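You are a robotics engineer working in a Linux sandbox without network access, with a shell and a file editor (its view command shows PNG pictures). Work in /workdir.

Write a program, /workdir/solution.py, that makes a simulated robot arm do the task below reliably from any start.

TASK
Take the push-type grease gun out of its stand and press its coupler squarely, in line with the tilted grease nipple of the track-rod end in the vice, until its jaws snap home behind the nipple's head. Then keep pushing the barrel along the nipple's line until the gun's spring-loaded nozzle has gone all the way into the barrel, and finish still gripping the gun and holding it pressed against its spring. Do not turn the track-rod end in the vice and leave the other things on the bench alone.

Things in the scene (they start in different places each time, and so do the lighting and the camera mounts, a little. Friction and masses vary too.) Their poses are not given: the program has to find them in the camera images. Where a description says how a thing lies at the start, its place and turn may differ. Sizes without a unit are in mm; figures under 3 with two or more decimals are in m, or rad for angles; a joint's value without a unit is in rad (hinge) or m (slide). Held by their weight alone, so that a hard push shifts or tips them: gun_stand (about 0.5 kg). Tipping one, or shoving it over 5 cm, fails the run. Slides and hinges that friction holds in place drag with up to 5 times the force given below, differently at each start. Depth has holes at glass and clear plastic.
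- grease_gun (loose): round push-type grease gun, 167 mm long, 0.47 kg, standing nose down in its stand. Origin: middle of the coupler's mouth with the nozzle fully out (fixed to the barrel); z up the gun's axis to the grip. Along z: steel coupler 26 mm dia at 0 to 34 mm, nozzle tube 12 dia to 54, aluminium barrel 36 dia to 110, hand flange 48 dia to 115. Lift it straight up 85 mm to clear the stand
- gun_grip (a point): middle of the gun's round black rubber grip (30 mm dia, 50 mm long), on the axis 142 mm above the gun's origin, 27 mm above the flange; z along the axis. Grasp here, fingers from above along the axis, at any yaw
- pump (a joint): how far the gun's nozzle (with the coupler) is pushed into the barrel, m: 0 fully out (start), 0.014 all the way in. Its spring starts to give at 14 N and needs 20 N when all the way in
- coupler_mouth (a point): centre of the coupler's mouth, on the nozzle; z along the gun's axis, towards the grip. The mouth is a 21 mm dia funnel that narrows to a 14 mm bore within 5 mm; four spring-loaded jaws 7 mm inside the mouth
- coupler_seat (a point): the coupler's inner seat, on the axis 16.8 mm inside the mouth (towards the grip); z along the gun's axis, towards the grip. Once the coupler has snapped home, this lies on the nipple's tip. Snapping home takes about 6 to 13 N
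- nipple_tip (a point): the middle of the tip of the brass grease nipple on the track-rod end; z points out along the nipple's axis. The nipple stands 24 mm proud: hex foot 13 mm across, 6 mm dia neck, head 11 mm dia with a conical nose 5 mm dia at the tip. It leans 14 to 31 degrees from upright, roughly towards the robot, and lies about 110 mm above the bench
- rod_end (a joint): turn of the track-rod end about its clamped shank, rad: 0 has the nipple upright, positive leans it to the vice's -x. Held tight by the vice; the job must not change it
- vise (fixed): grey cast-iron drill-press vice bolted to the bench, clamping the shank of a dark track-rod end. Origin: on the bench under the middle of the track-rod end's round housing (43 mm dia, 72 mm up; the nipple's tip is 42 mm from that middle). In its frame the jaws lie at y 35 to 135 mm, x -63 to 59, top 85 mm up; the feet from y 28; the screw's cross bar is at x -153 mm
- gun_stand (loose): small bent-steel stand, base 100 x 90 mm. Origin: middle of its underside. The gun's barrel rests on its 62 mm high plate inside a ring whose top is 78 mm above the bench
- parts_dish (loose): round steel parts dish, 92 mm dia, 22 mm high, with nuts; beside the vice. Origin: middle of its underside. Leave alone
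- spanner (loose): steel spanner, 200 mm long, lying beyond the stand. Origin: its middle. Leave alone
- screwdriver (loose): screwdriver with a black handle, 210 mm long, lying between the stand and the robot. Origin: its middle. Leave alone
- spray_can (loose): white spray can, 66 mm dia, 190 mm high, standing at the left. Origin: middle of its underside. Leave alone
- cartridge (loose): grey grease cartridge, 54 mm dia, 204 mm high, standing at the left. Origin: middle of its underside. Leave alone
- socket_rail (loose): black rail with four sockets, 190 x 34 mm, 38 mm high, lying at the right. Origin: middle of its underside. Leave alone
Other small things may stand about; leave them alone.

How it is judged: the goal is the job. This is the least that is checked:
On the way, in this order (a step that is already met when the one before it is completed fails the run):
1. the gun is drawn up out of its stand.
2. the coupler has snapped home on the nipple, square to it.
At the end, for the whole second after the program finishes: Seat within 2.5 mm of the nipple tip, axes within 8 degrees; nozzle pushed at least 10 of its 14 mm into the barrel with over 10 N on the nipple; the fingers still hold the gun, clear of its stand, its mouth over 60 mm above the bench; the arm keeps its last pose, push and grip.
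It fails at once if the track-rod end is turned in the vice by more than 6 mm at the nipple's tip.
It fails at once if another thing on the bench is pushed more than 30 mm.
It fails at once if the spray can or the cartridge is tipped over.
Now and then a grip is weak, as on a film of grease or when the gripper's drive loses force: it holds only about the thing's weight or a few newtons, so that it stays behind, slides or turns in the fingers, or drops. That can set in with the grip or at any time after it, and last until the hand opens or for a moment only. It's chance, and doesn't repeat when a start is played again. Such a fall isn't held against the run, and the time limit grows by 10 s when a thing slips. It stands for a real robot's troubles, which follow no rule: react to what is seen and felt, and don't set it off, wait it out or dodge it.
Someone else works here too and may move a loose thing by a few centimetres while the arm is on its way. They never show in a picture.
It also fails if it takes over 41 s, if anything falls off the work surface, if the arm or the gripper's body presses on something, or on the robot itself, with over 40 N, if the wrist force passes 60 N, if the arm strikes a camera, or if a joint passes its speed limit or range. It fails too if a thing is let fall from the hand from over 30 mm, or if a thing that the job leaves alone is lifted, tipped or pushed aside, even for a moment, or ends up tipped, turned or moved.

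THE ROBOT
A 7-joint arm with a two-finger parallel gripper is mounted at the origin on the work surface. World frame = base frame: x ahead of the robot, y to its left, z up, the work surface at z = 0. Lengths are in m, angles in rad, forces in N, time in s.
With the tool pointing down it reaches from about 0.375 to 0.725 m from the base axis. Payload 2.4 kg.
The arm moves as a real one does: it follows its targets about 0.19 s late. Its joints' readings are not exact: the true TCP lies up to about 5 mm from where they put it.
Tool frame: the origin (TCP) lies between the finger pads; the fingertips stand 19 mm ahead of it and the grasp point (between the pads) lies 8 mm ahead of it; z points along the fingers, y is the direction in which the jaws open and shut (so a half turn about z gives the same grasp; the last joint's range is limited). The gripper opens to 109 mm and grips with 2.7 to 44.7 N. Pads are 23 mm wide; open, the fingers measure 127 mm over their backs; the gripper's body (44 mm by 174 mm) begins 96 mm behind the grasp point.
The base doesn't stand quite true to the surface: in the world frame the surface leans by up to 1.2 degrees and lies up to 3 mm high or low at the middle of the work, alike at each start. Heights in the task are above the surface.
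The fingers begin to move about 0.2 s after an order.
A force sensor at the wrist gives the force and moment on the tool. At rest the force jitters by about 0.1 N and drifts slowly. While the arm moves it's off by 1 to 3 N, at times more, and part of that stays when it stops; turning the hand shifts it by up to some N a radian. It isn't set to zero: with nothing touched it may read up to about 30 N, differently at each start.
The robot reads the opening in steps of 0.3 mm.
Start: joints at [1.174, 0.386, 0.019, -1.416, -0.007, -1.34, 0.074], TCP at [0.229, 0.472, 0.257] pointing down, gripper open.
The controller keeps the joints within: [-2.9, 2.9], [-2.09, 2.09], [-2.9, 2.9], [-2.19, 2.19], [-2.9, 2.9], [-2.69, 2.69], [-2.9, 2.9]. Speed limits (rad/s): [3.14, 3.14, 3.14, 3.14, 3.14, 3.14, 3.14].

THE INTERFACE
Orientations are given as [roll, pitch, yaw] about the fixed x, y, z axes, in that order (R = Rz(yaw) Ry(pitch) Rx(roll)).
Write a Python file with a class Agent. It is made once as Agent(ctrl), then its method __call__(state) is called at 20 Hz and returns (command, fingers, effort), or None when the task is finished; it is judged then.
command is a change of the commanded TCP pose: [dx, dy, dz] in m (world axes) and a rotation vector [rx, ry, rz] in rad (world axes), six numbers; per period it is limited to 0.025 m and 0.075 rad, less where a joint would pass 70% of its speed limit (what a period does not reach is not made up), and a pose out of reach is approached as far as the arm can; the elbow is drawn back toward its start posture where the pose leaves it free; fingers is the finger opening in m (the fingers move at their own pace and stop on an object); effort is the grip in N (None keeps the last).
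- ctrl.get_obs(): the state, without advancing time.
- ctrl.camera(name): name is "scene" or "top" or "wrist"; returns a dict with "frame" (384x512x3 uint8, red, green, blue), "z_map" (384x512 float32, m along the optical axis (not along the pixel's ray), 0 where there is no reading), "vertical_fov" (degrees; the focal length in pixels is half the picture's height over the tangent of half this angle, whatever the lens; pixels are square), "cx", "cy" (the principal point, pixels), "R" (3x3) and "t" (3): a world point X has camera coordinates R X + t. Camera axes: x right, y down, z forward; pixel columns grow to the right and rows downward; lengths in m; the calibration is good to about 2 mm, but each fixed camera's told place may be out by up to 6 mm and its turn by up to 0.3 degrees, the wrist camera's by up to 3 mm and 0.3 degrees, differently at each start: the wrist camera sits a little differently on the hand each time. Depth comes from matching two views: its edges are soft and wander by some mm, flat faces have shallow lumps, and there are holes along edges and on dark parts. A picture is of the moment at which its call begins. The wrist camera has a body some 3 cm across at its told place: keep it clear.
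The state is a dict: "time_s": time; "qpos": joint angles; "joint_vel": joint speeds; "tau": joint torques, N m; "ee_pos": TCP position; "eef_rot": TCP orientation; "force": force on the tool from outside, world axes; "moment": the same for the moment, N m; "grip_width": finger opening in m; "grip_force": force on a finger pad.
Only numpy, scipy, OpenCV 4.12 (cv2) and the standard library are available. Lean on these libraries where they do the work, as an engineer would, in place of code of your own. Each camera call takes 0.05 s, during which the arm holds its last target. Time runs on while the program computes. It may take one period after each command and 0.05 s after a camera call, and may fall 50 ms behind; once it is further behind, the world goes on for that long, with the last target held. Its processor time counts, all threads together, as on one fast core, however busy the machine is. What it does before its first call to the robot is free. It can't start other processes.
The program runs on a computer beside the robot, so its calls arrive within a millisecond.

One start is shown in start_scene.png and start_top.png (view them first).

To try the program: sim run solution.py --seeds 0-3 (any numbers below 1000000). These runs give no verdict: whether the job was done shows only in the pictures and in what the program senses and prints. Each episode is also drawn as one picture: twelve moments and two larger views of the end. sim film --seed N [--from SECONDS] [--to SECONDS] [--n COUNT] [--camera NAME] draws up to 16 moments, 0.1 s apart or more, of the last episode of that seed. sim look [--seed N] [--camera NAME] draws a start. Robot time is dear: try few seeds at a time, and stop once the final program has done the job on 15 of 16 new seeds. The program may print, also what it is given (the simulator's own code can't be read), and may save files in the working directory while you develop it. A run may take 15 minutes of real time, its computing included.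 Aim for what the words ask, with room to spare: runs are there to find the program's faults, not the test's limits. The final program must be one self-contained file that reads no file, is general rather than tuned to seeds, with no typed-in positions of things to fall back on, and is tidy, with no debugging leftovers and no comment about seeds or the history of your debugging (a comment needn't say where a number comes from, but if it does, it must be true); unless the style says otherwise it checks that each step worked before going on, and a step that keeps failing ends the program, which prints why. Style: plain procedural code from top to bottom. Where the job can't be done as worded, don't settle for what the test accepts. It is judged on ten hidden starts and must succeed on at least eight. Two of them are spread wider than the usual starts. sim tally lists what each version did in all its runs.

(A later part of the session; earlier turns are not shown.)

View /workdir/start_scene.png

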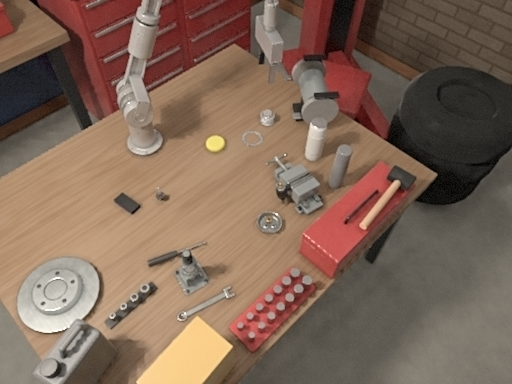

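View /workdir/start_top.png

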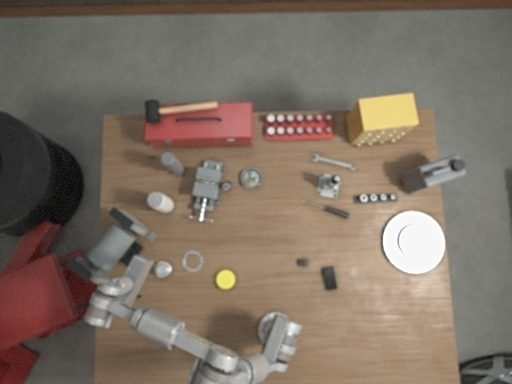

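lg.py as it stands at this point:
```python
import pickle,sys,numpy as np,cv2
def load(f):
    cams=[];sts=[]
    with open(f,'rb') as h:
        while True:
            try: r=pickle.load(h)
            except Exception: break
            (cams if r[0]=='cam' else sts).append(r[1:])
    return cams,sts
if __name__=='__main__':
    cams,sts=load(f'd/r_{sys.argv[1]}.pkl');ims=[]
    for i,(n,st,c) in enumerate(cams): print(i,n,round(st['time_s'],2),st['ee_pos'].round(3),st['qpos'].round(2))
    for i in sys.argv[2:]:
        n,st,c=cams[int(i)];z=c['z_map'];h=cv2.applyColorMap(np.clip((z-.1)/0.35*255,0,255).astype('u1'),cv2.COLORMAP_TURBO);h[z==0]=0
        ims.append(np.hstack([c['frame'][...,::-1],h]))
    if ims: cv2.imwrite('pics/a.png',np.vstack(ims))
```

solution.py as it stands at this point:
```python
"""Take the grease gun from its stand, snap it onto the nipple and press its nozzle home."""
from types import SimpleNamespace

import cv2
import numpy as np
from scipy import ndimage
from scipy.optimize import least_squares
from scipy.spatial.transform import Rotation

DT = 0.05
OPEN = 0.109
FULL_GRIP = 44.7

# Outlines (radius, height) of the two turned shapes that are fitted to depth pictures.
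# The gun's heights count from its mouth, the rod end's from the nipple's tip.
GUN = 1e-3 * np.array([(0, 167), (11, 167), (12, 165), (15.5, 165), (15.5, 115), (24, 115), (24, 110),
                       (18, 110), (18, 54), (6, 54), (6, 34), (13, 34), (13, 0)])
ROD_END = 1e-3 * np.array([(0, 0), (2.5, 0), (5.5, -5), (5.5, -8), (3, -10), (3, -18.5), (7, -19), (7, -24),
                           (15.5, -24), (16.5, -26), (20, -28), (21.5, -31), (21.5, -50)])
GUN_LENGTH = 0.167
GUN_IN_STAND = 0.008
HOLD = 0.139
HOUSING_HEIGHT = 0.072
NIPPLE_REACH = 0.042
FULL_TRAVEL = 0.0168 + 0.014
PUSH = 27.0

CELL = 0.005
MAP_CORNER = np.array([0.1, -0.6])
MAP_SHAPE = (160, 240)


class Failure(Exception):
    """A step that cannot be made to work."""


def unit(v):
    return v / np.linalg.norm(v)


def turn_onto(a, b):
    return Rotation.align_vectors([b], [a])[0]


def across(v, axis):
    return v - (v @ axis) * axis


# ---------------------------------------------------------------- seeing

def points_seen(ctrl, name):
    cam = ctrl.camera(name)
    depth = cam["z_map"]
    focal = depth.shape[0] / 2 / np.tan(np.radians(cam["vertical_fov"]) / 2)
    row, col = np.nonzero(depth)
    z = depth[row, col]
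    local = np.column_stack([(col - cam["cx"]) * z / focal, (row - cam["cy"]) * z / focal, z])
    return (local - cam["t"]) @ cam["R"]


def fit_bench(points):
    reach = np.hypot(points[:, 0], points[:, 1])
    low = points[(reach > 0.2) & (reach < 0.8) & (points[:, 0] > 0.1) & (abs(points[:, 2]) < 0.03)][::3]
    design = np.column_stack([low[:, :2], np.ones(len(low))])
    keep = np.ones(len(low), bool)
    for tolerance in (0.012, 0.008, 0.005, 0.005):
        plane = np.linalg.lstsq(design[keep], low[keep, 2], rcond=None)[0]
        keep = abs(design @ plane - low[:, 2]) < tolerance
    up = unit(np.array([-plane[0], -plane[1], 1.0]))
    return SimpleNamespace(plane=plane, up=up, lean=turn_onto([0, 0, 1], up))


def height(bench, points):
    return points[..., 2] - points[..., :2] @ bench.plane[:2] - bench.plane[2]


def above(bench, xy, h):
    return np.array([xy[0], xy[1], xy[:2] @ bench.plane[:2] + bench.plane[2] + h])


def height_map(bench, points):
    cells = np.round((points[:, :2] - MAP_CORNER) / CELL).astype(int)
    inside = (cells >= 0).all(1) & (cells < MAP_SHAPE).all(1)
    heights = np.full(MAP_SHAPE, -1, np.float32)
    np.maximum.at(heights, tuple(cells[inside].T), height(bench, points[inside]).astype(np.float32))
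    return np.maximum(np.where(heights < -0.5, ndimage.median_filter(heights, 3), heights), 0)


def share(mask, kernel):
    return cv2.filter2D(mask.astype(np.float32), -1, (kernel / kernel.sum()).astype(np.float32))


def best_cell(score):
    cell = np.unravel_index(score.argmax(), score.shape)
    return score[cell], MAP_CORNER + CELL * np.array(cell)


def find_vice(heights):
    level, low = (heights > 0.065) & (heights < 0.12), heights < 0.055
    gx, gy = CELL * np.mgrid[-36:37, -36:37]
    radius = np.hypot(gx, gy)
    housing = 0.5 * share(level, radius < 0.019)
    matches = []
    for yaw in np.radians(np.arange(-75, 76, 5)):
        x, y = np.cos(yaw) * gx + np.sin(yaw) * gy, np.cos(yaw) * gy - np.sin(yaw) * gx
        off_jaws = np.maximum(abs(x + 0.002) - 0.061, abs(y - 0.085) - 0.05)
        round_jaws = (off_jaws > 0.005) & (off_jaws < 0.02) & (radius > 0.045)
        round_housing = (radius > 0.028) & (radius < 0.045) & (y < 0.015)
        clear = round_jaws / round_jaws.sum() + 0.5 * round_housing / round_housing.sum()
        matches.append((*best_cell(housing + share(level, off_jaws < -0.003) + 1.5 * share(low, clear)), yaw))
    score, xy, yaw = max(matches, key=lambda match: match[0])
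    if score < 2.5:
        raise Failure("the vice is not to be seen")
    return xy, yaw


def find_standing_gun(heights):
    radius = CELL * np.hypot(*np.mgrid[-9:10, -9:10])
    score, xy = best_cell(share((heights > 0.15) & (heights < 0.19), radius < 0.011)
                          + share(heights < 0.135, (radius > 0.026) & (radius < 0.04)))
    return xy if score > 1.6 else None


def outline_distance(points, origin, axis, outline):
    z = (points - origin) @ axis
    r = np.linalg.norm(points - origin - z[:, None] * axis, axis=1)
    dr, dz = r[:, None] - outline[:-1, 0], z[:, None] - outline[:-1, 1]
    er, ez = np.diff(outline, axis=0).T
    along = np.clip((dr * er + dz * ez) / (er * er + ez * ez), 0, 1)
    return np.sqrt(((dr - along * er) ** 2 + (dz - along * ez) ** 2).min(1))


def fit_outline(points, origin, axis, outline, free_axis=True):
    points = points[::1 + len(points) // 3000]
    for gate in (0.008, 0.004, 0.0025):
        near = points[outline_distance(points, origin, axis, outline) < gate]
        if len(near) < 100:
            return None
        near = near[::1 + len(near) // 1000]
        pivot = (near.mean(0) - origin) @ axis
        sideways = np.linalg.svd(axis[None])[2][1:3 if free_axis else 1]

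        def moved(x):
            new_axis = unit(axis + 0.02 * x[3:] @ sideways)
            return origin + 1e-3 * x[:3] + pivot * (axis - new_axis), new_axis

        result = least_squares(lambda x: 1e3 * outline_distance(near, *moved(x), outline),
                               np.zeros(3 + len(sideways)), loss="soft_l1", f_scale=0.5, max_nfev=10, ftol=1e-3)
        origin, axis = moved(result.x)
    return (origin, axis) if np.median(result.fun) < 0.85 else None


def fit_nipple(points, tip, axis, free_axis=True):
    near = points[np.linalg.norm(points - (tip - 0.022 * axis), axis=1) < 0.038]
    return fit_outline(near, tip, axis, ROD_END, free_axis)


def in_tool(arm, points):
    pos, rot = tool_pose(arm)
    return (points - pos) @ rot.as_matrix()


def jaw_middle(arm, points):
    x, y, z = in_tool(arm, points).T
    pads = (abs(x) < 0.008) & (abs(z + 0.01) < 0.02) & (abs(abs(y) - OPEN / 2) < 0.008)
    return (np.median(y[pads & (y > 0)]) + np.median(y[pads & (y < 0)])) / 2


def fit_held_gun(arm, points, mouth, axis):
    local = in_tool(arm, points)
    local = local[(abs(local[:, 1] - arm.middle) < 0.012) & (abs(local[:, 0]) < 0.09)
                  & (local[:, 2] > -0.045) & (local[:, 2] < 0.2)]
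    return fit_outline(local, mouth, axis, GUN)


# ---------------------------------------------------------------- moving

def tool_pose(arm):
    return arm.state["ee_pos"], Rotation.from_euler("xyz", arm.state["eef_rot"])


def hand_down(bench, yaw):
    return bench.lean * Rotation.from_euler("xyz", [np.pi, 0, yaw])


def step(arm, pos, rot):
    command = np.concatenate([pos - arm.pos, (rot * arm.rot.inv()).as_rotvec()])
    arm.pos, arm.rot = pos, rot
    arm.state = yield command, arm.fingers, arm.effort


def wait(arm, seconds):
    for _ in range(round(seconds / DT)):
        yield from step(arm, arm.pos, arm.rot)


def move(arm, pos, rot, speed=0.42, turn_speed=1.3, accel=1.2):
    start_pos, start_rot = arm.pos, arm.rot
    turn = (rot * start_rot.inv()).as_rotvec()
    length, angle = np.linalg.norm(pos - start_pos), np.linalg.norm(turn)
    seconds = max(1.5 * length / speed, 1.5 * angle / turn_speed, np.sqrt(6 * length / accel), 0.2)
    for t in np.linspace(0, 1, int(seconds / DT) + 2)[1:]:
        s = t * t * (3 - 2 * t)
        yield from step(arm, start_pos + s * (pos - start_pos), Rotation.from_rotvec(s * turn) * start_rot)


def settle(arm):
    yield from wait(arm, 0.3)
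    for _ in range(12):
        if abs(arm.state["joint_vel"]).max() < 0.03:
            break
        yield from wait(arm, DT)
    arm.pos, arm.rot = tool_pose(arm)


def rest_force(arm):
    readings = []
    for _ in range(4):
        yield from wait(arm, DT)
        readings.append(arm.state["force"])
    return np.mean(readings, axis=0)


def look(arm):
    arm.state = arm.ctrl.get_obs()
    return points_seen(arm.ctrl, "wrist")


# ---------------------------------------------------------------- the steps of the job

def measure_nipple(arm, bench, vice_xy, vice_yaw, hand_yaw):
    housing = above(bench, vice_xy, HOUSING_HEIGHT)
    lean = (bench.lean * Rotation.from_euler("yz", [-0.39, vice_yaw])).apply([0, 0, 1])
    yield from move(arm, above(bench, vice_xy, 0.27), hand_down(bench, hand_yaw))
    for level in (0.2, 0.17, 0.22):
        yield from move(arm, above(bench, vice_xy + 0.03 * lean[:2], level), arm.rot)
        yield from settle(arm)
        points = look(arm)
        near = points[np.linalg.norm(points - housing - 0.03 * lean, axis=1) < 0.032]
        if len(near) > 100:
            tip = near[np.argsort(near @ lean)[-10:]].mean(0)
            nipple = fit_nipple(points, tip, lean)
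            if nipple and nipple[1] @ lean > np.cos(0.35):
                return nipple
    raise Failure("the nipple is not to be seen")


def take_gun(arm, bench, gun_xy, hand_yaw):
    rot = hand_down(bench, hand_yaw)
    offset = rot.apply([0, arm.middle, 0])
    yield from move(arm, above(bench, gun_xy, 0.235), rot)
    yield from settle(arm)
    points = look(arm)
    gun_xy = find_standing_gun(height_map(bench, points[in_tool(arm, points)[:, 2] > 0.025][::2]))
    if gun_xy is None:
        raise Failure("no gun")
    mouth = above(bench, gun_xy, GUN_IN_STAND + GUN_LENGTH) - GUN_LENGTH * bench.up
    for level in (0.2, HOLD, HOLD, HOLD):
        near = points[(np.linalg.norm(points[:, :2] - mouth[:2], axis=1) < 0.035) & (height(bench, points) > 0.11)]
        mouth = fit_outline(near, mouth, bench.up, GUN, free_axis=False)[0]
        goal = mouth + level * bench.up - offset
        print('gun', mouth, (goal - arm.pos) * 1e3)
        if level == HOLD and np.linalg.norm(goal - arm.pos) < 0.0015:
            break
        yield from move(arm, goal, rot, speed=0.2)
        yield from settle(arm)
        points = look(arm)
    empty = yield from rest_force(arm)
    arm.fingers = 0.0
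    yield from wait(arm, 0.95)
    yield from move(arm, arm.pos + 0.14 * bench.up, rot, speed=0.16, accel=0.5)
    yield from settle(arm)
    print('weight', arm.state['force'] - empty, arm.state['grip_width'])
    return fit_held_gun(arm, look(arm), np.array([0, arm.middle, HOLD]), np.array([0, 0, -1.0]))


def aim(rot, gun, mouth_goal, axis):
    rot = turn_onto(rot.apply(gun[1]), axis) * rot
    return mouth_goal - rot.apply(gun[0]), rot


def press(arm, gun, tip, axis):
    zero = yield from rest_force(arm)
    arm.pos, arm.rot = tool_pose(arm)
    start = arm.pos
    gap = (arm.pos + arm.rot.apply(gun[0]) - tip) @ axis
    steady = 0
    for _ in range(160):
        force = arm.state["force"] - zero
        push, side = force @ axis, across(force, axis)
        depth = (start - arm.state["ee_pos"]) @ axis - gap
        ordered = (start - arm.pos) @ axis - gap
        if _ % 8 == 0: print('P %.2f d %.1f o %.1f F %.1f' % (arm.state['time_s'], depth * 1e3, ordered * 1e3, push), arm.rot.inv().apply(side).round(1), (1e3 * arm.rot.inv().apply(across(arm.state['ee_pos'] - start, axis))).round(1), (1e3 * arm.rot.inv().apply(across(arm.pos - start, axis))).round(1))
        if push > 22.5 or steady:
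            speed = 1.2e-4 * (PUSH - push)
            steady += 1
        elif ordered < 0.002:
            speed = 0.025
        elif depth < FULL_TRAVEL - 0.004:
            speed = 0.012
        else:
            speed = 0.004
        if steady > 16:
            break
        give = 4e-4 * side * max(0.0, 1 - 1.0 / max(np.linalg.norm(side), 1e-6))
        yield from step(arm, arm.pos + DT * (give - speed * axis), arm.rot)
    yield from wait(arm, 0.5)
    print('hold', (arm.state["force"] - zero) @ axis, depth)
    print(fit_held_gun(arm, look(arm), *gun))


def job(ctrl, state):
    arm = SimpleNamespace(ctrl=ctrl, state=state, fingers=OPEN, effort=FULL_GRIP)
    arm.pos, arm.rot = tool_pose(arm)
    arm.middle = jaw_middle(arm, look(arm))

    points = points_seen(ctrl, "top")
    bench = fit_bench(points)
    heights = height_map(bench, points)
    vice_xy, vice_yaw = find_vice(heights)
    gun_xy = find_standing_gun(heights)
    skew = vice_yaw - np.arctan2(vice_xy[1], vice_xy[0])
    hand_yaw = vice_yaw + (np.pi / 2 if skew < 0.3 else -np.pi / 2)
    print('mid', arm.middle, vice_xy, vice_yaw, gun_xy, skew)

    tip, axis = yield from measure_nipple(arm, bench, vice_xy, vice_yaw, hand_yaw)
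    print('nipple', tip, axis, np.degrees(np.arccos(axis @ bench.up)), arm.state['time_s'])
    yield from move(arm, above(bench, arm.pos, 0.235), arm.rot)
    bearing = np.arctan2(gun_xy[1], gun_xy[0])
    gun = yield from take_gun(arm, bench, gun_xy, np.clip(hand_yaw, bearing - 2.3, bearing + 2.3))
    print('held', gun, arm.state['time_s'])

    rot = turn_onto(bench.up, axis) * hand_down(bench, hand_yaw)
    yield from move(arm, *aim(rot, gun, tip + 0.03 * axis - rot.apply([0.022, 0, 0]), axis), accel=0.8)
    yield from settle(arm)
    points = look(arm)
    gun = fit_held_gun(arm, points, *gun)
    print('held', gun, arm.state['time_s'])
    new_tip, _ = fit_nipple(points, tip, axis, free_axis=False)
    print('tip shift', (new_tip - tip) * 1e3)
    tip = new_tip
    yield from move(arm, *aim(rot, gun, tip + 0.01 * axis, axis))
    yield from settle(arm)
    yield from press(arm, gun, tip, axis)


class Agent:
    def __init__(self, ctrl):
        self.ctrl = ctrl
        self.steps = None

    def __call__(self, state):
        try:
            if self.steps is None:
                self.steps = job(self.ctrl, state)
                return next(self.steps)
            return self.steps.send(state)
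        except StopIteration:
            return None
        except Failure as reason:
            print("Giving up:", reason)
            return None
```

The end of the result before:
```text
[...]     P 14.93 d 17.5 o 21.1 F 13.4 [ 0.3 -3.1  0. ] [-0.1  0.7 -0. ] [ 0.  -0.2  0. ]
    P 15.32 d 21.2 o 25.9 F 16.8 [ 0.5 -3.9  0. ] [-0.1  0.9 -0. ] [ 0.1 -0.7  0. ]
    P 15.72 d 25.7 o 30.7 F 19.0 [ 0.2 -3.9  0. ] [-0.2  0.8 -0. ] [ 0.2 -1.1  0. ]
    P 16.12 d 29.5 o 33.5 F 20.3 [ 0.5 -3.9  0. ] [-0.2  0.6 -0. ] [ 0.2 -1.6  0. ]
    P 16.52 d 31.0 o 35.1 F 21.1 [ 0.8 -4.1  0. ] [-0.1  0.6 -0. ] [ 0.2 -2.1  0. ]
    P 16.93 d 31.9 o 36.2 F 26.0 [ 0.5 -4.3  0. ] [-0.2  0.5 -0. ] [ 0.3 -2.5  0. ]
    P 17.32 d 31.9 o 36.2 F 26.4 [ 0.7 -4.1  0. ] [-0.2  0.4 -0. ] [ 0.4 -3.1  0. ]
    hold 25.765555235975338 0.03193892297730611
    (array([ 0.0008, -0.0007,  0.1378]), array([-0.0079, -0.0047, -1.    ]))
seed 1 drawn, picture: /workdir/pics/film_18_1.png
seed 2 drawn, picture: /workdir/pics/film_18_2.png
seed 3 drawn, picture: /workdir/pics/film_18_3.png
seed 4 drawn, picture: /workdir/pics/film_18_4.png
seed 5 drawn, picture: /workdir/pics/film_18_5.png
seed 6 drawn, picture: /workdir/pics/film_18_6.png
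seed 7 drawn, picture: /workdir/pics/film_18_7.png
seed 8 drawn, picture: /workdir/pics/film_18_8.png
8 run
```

```bash
cd /workdir; cat > an.py <<'E'
from lg import *
import solution as S
from types import SimpleNamespace as NS
from scipy.spatial.transform import Rotation as Rot
np.set_printoptions(precision=2,suppress=True,linewidth=200)
def pts(c): return S.points_seen(NS(camera=lambda n:c),'')
for r in [52262,14278,3921,47004,117943,21954,50939,27852,2417]:
    cams,sts=load(f'd/r_{r}.pkl');q=np.array([s['qpos'] for s,o in sts])
    n,st,c=cams[0];arm=NS(state=st);L=S.in_tool(arm,pts(c))*1e3;x,y,z=L.T
    step=(abs(x)<8)&(abs(abs(y)-56)<3)&(abs(z+40)<6)
    fr=(abs(abs(y)-60)<3)&(abs(z+40)<20)&(x>7)&(x<20)
    body=(abs(y)<30)&(z<-60)&(x>5)&(x<18)
    T=np.array([s['time_s'] for s,o in sts]);t0=cams[-2][1]['time_s']+1.2;i=np.searchsorted(T,t0)
    R0=Rot.from_euler('xyz',sts[i][0]['eef_rot']);R1=Rot.from_euler('xyz',sts[-1][0]['eef_rot'])
    print(r,'step z %.1f front x %.1f'%(np.median(z[step]),np.median(x[fr])),np.percentile(z[(abs(y)<20)&(z<-50)],[5,50,95]),'qmax',abs(q).max(0),'rot',np.degrees((R0.inv()*R1).as_rotvec()),'gf',min(s['grip_force'] for s,o in sts if s['time_s']>10))
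cams,sts=load('d/r_47004.pkl')
for s,o in sts:
    if 8<s['time_s']<10.3: print(round(s['time_s'],2),s['ee_pos']*1e3,s['force'],s['grip_force'],s['grip_width'])
E
python3 an.py
```

```text
52262 step z -39.8 front x 11.2 [-109.57 -104.22  -97.15] qmax [1.18 0.67 0.2  2.05 0.59 1.59 1.42] rot [-0.28  0.36 -0.29] gf 44.6433312445879
14278 step z -39.7 front x 11.5 [-110.05 -104.39  -96.8 ] qmax [1.18 0.58 0.48 1.69 0.23 1.52 1.5 ] rot [0.05 0.31 0.3 ] gf 44.69204356893897
3921 step z -38.8 front x 10.4 [-108.85 -103.24  -95.75] qmax [1.18 0.72 0.16 1.77 0.43 1.64 1.44] rot [-0.24  0.34  0.08] gf 44.6832212805748
47004 step z -40.3 front x 12.9 [-111.17 -105.43  -97.68] qmax [1.18 0.58 0.19 1.73 0.11 1.54 1.94] rot [-0.23 -0.25  0.07] gf 44.69263354578288
117943 step z -37.8 front x 13.3 [-111.57 -104.64  -94.51] qmax [1.18 0.64 0.13 1.61 0.41 1.53 1.52] rot [-0.24  0.47 -0.1 ] gf 44.69790084112901
21954 step z -38.4 front x 14.7 [-112.7  -105.79  -95.61] qmax [1.18 0.8  0.16 1.55 0.15 1.73 1.64] rot [-0.25  0.1  -0.04] gf 44.681315682828426
50939 step z -40.8 front x 12.6 [-110.93 -105.52  -98.51] qmax [1.18 0.57 0.12 1.66 0.24 1.51 1.68] rot [-0.34  0.26 -0.05] gf 44.68248361721635
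27852 step z -39.4 front x 12.5 [-110.94 -105.08  -97.02] qmax [1.18 0.48 0.33 2.16 0.22 1.46 1.47] rot [-0.21  0.08  0.14] gf 44.68996545765549
2417 step z -39.9 front x 11.9 [-110.29 -104.63  -96.93] qmax [1.18 0.68 0.11 1.85 0.07 1.6  1.9 ] rot [-0.44 -0.    0.06] gf 44.678956316784024
8.09 [534.35 238.83 154.75] [4.46 0.01 0.43] 0.0 0.10888500000000001
8.14 [534.35 238.89 154.65] [4.32 0.03 0.45] 0.0 0.10888500000000001
8.19 [534.34 238.87 154.56] [ 4.37 -0.45  0.16] 0.0 0.10888500000000001
8.24 [534.35 238.84 154.54] [ 4.34 -0.09  0.02] 0.0 0.10888500000000001
8.29 [534.31 238.89 154.49] [4.4  0.01 0.14] 0.0 0.10888500000000001
8.34 [534.31 238.88 154.47] [ 4.41 -0.18  0.13] 0.0 0.10888500000000001
8.39 [534.27 238.9  154.43] [ 4.4  -0.31  0.33] 0.0 0.10888500000000001
8.44 [534.27 238.85 154.41] [4.54 0.13 0.22] 0.0 0.10888500000000001
8.49 [534.26 238.84 154.38] [ 4.31 -0.08 -0.07] 0.0 0.105825
8.54 [534.24 238.79 154.36] [ 4.29 -0.24  0.19] 0.0 0.099705
8.59 [534.19 238.83 154.32] [ 4.47 -0.05 -0.08] 0.0 0.093075
8.64 [534.19 238.8  154.32] [4.12 0.   0.15] 0.0 0.08568
8.69 [534.14 238.82 154.26] [4.4  0.16 0.08] 0.0 0.07854
8.74 [534.15 238.82 154.28] [4.47 0.21 0.03] 0.0 0.071145
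8.79 [534.13 238.79 154.26] [4.54 0.24 0.13] 0.0 0.06375
8.84 [534.12 238.77 154.27] [ 4.18  0.11 -0.04] 0.0 0.05661000000000001
8.89 [534.12 238.78 154.25] [ 4.5   0.23 -0.1 ] 0.0 0.049215
8.94 [534.1  238.74 154.22] [4.43 0.22 0.08] 0.0 0.04182
8.99 [534.1  238.78 154.22] [4.49 0.3  0.04] 0.0 0.034425000000000004
9.04 [534.37 238.77 154.19] [4.8  0.67 0.58] 44.686287295189686 0.029325000000000004
9.09 [534.36 238.74 154.2 ] [ 4.92  0.39 -0.38] 44.663250646262895 0.029325000000000004
9.14 [534.39 238.76 154.22] [ 5.04  0.24 -0.58] 44.663418555865064 0.029325000000000004
9.19 [534.37 238.78 154.23] [ 5.18  0.25 -0.46] 44.663724605343305 0.029325000000000004
9.24 [534.4  238.79 154.22] [ 5.12  0.35 -0.53] 44.66388955770526 0.029325000000000004
9.29 [534.44 238.77 154.25] [ 5.36  0.45 -0.19] 44.705733954906464 0.029325000000000004
9.34 [534.25 238.69 154.21] [ 5.08  0.49 -0.22] 44.70421202480793 0.029325000000000004
9.39 [533.57 238.47 154.27] [ 4.76 -0.03 -2.73] 44.6990605071187 0.029325000000000004
9.44 [532.82 238.24 154.6 ] [ 4.7   0.28 -4.28] 44.70050638541579 0.029325000000000004
9.49 [532.86 238.12 155.86] [ 5.32 -0.17 -3.82] 44.70025632530451 0.029325000000000004
9.54 [532.91 238.2  158.16] [ 5.64  0.24 -5.98] 44.7002387791872 0.029325000000000004
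9.59 [532.94 238.21 161.93] [ 4.37  0.06 -5.19] 44.69874082133174 0.029325000000000004
9.64 [533.05 238.1  166.96] [ 4.19  0.64 -5.46] 44.69650877639651 0.029325000000000004
9.69 [533.03 238.57 172.77] [ 4.04 -0.86 -4.54] 44.695506817661226 0.029325000000000004
9.74 [533.34 239.11 179.13] [ 4.88 -0.3  -4.58] 44.695653431117535 0.029325000000000004
9.79 [533.68 239.39 185.97] [ 3.77  0.93 -4.96] 44.69582539983094 0.029325000000000004
9.84 [533.87 239.5  192.94] [ 4.29 -0.35 -4.99] 44.69553270377219 0.029325000000000004
9.89 [534.01 239.44 200.06] [ 4.89 -0.34 -5.13] 44.69552154187113 0.029325000000000004
9.94 [534.19 239.38 207.41] [ 4.3  -0.51 -4.41] 44.69581344164908 0.029325000000000004
9.99 [534.35 239.35 214.88] [ 4.34  0.   -6.81] 44.69598919618875 0.029325000000000004
10.04 [534.49 239.31 222.5 ] [ 4.19  1.31 -5.55] 44.69585950020701 0.029325000000000004
10.09 [534.62 239.3  230.09] [ 4.72  0.55 -5.34] 44.695415566675365 0.029325000000000004
10.14 [534.78 239.26 237.61] [ 3.38  0.68 -5.1 ] 44.69578256830573 0.029325000000000004
10.19 [534.93 239.23 245.03] [ 4.32  0.58 -5.15] 44.69548999797553 0.029325000000000004
10.24 [535.07 239.16 252.13] [ 5.31 -1.02 -4.93] 44.695936711505055 0.029325000000000004
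10.29 [535.18 239.12 258.93] [ 4.48 -1.12 -3.98] 44.695666981860995 0.029325000000000004
```

```bash
cd /workdir; cat > kin.py <<'E'
from lg import *
import glob
from scipy.spatial.transform import Rotation as Rot
from scipy.optimize import least_squares
np.set_printoptions(precision=4,suppress=True,linewidth=200)
S=[s for f in glob.glob('d/r_*.pkl') for s,o in load(f)[1][::15]]
Q=np.array([s['qpos'] for s in S]);P=np.array([s['ee_pos'] for s in S]);RR=Rot.from_euler('xyz',[s['eef_rot'] for s in S])
def fk(Q,x,sg):
    R=Rot.identity(len(Q));p=np.zeros((len(Q),3));off=x.reshape(-1,3)
    for i,a in enumerate('zyzyzyz'):
        p=p+R.apply(off[i]);R=R*Rot.from_euler(a,sg[i]*Q[:,i])
    return p+R.apply(off[7]),R
import itertools
best=min(itertools.product([1,-1],repeat=7),key=lambda sg:np.std((fk(Q,np.zeros(24),sg)[1].inv()*RR).as_matrix(),axis=0).sum())
print(best,(fk(Q,np.zeros(24),best)[1].inv()*RR).as_matrix().std(0).max(),(fk(Q,np.zeros(24),best)[1].inv()*RR).as_matrix().mean(0))
r=least_squares(lambda x:np.r_[(fk(Q,x,best)[0]-P).ravel(),1e-3*x],np.zeros(24));print(r.x.reshape(-1,3),abs(r.fun).max())
E
python3 kin.py; for s in $(seq 100 123); do sim look --seed $s --camera top; done > looks.txt; python3 - <<'E'
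import cv2,numpy as np
ims=[cv2.imread(l.split()[-1]) for l in open('/workdir/looks.txt')]
print(ims[0].shape);ims=[i[100:290,110:440] for i in ims]
cv2.imwrite('/workdir/pics/a.png',np.vstack([np.hstack(ims[i:i+4]) for i in range(0,24,4)]))
E
```

View /workdir/pics/a.png

```text
(1, 1, 1, -1, 1, -1, 1) 2.9177472057387333e-16 [[-1. -0.  0.]
 [ 0. -1.  0.]
 [ 0.  0.  1.]]
[[ 0.     -0.      0.1129]
 [ 0.      0.0318  0.1129]
 [-0.      0.0318  0.2338]
 [ 0.     -0.0316  0.2338]
 [-0.     -0.0316  0.178 ]
 [ 0.     -0.018   0.178 ]
 [-0.     -0.018   0.1598]
 [ 0.     -0.      0.1598]] 0.00023382492823843194
(384, 512, 3)
```

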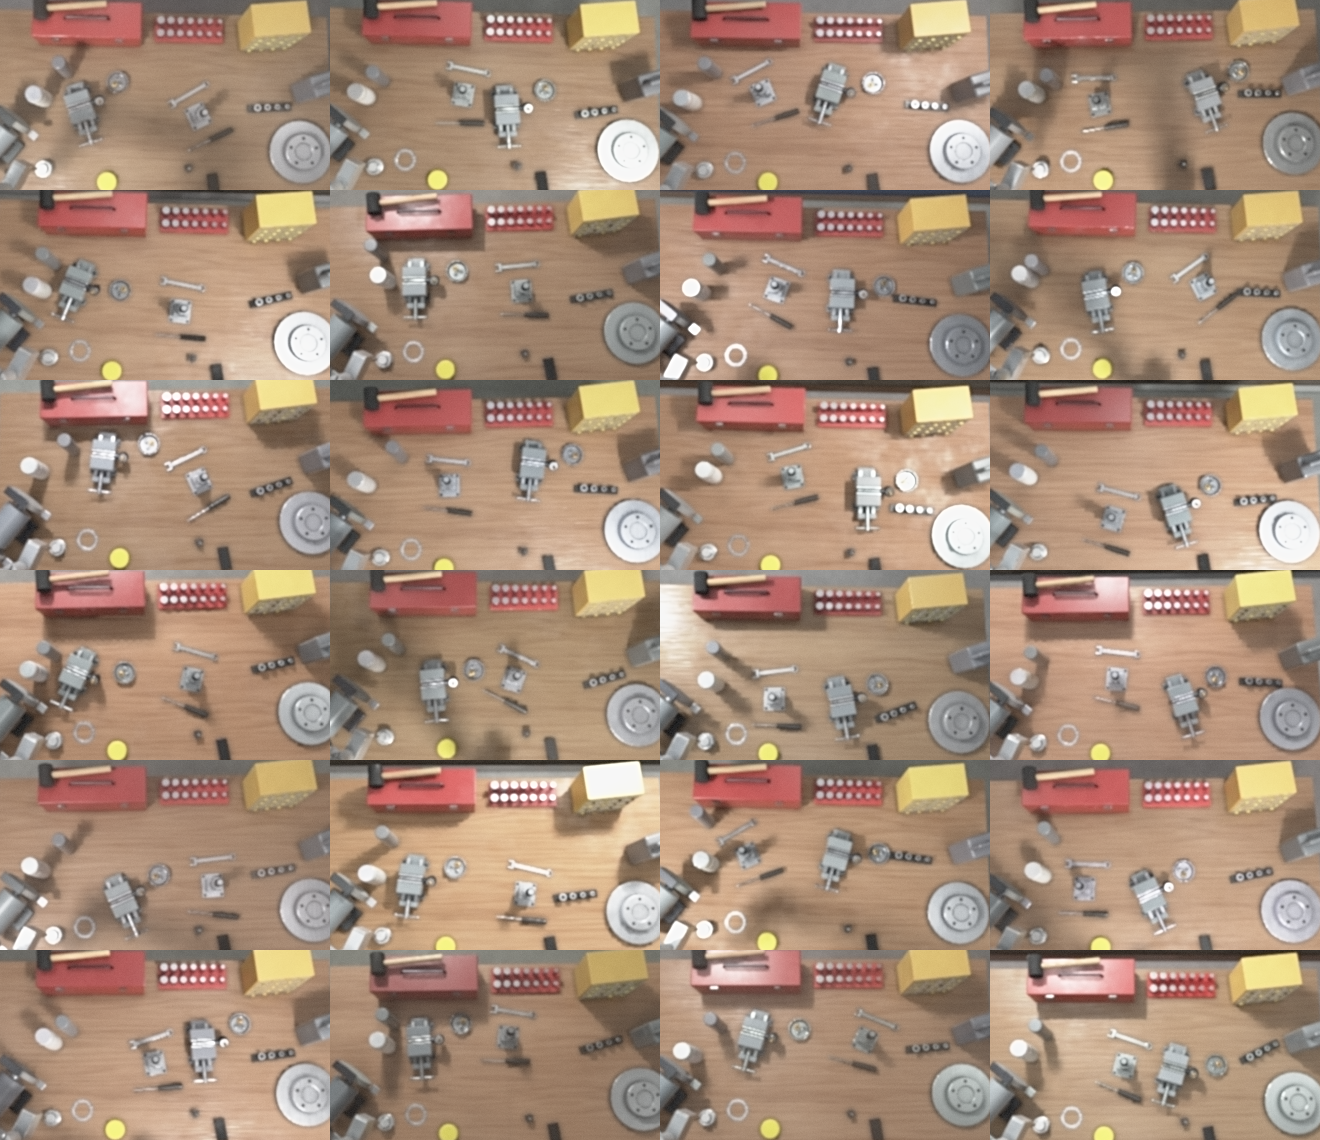

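```bash
cd /workdir; sed "s/^    yield from move(arm, above(bench, arm.pos, 0.235), arm.rot)/    w = tip + 0.427 * axis - [0, 0, 0.226]; print('r', np.hypot(*vice_xy), 'shoulder-wrist', np.linalg.norm(w)); return/" solution.py > probe2.py; sim run probe2.py --seeds 110,111,113,114,115,116,119,123 2>&1 | grep -v -e peaks -e printed -e drawn
```

```text
seed 110: ran (6.28 s, 0.08 s of it while the program computed)
    mid -0.00031286924799335536 [ 0.515 -0.28 ] -0.08726646259971647 [0.575 0.115] 0.41071878953360147
    nipple [ 0.51537674 -0.27746942  0.11348868] [-0.35343982 -0.0151907   0.93533392] 21.64088891749235 4.9333
    r 0.5861953599270469 shoulder-wrist 0.5438368359537246
seed 111: ran (5.83 s, 0.13 s of it while the program computed)
    mid 0.0001376746886417278 [ 0.465 -0.195] 0.3490658503988659 [0.4   0.145] 0.7461452956238481
    nipple [ 0.45637037 -0.19224343  0.11520425] [-0.27950262 -0.10616468  0.95425748] 18.022855984372878 4.4833
    r 0.5042320894191483 shoulder-wrist 0.5079773290582031
seed 113: ran (3.93 s, 0.08 s of it while the program computed)
    mid -0.000179135339817494 [0.495 0.175] 0.08726646259971647 [ 0.51  -0.085] -0.25255441382315014
    nipple [0.47315243 0.17886285 0.11647317] [-0.42755436 -0.06238239  0.90183463] 26.15845177788618 2.5833
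    r 0.5250238089839355 shoulder-wrist 0.42842114697995254
seed 114: ran (5.99 s, 0.09 s of it while the program computed)
    mid -0.0003763561062324165 [ 0.44  -0.185] 0.17453292519943295 [0.43 0.17] 0.5725472408282846
    nipple [ 0.43889082 -0.17923214  0.11316991] [-0.2621512  -0.05024207  0.96371805] 16.32365461597461 4.6417
    r 0.4773101716913228 shoulder-wrist 0.48618999342614794
seed 115: ran (5.92 s, 0.12 s of it while the program computed)
    mid -0.0004184945210748206 [ 0.455 -0.225] 0.2617993877991494 [0.525 0.13 ] 0.7210417389531447
    nipple [ 0.44869489 -0.22611154  0.11007285] [-0.33803359 -0.11323309  0.93429736] 21.469698369418627 4.575
    r 0.5075923561284192 shoulder-wrist 0.49805642979654635
seed 116: ran (3.96 s, 0.06 s of it while the program computed)
    mid -0.002024718128993578 [0.435 0.115] 0.4363323129985824 [ 0.45 -0.19] 0.17787737679056376
    nipple [0.41997076 0.10380169 0.11606436] [-0.33458022 -0.16775707  0.92731529] 22.533001735813844 2.6083
    r 0.4499444410146658 shoulder-wrist 0.39954232050595406
seed 119: ran (5.67 s, 0.07 s of it while the program computed)
    mid 0.0002804620426190424 [ 0.455 -0.07 ] 0.4363323129985824 [0.455 0.275] 0.5889816413938475
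    nipple [ 0.44422728 -0.08105921  0.1165124 ] [-0.31876603 -0.16136538  0.93399648] 21.410993222833618 4.3167
    r 0.4603531253288066 shoulder-wrist 0.4484799158818358
seed 123: ran (5.53 s, 0.13 s of it while the program computed)
    mid -0.0007677606413553743 [ 0.48 -0.16] -0.2617993877991494 [0.51 0.12] 0.05995116659749272
    nipple [ 0.45356859 -0.15708204  0.11273197] [-0.45588666  0.12471386  0.88125695] 29.01797669235841 4.1833
    r 0.5059644256269407 shoulder-wrist 0.38340107923633854
8 run
```

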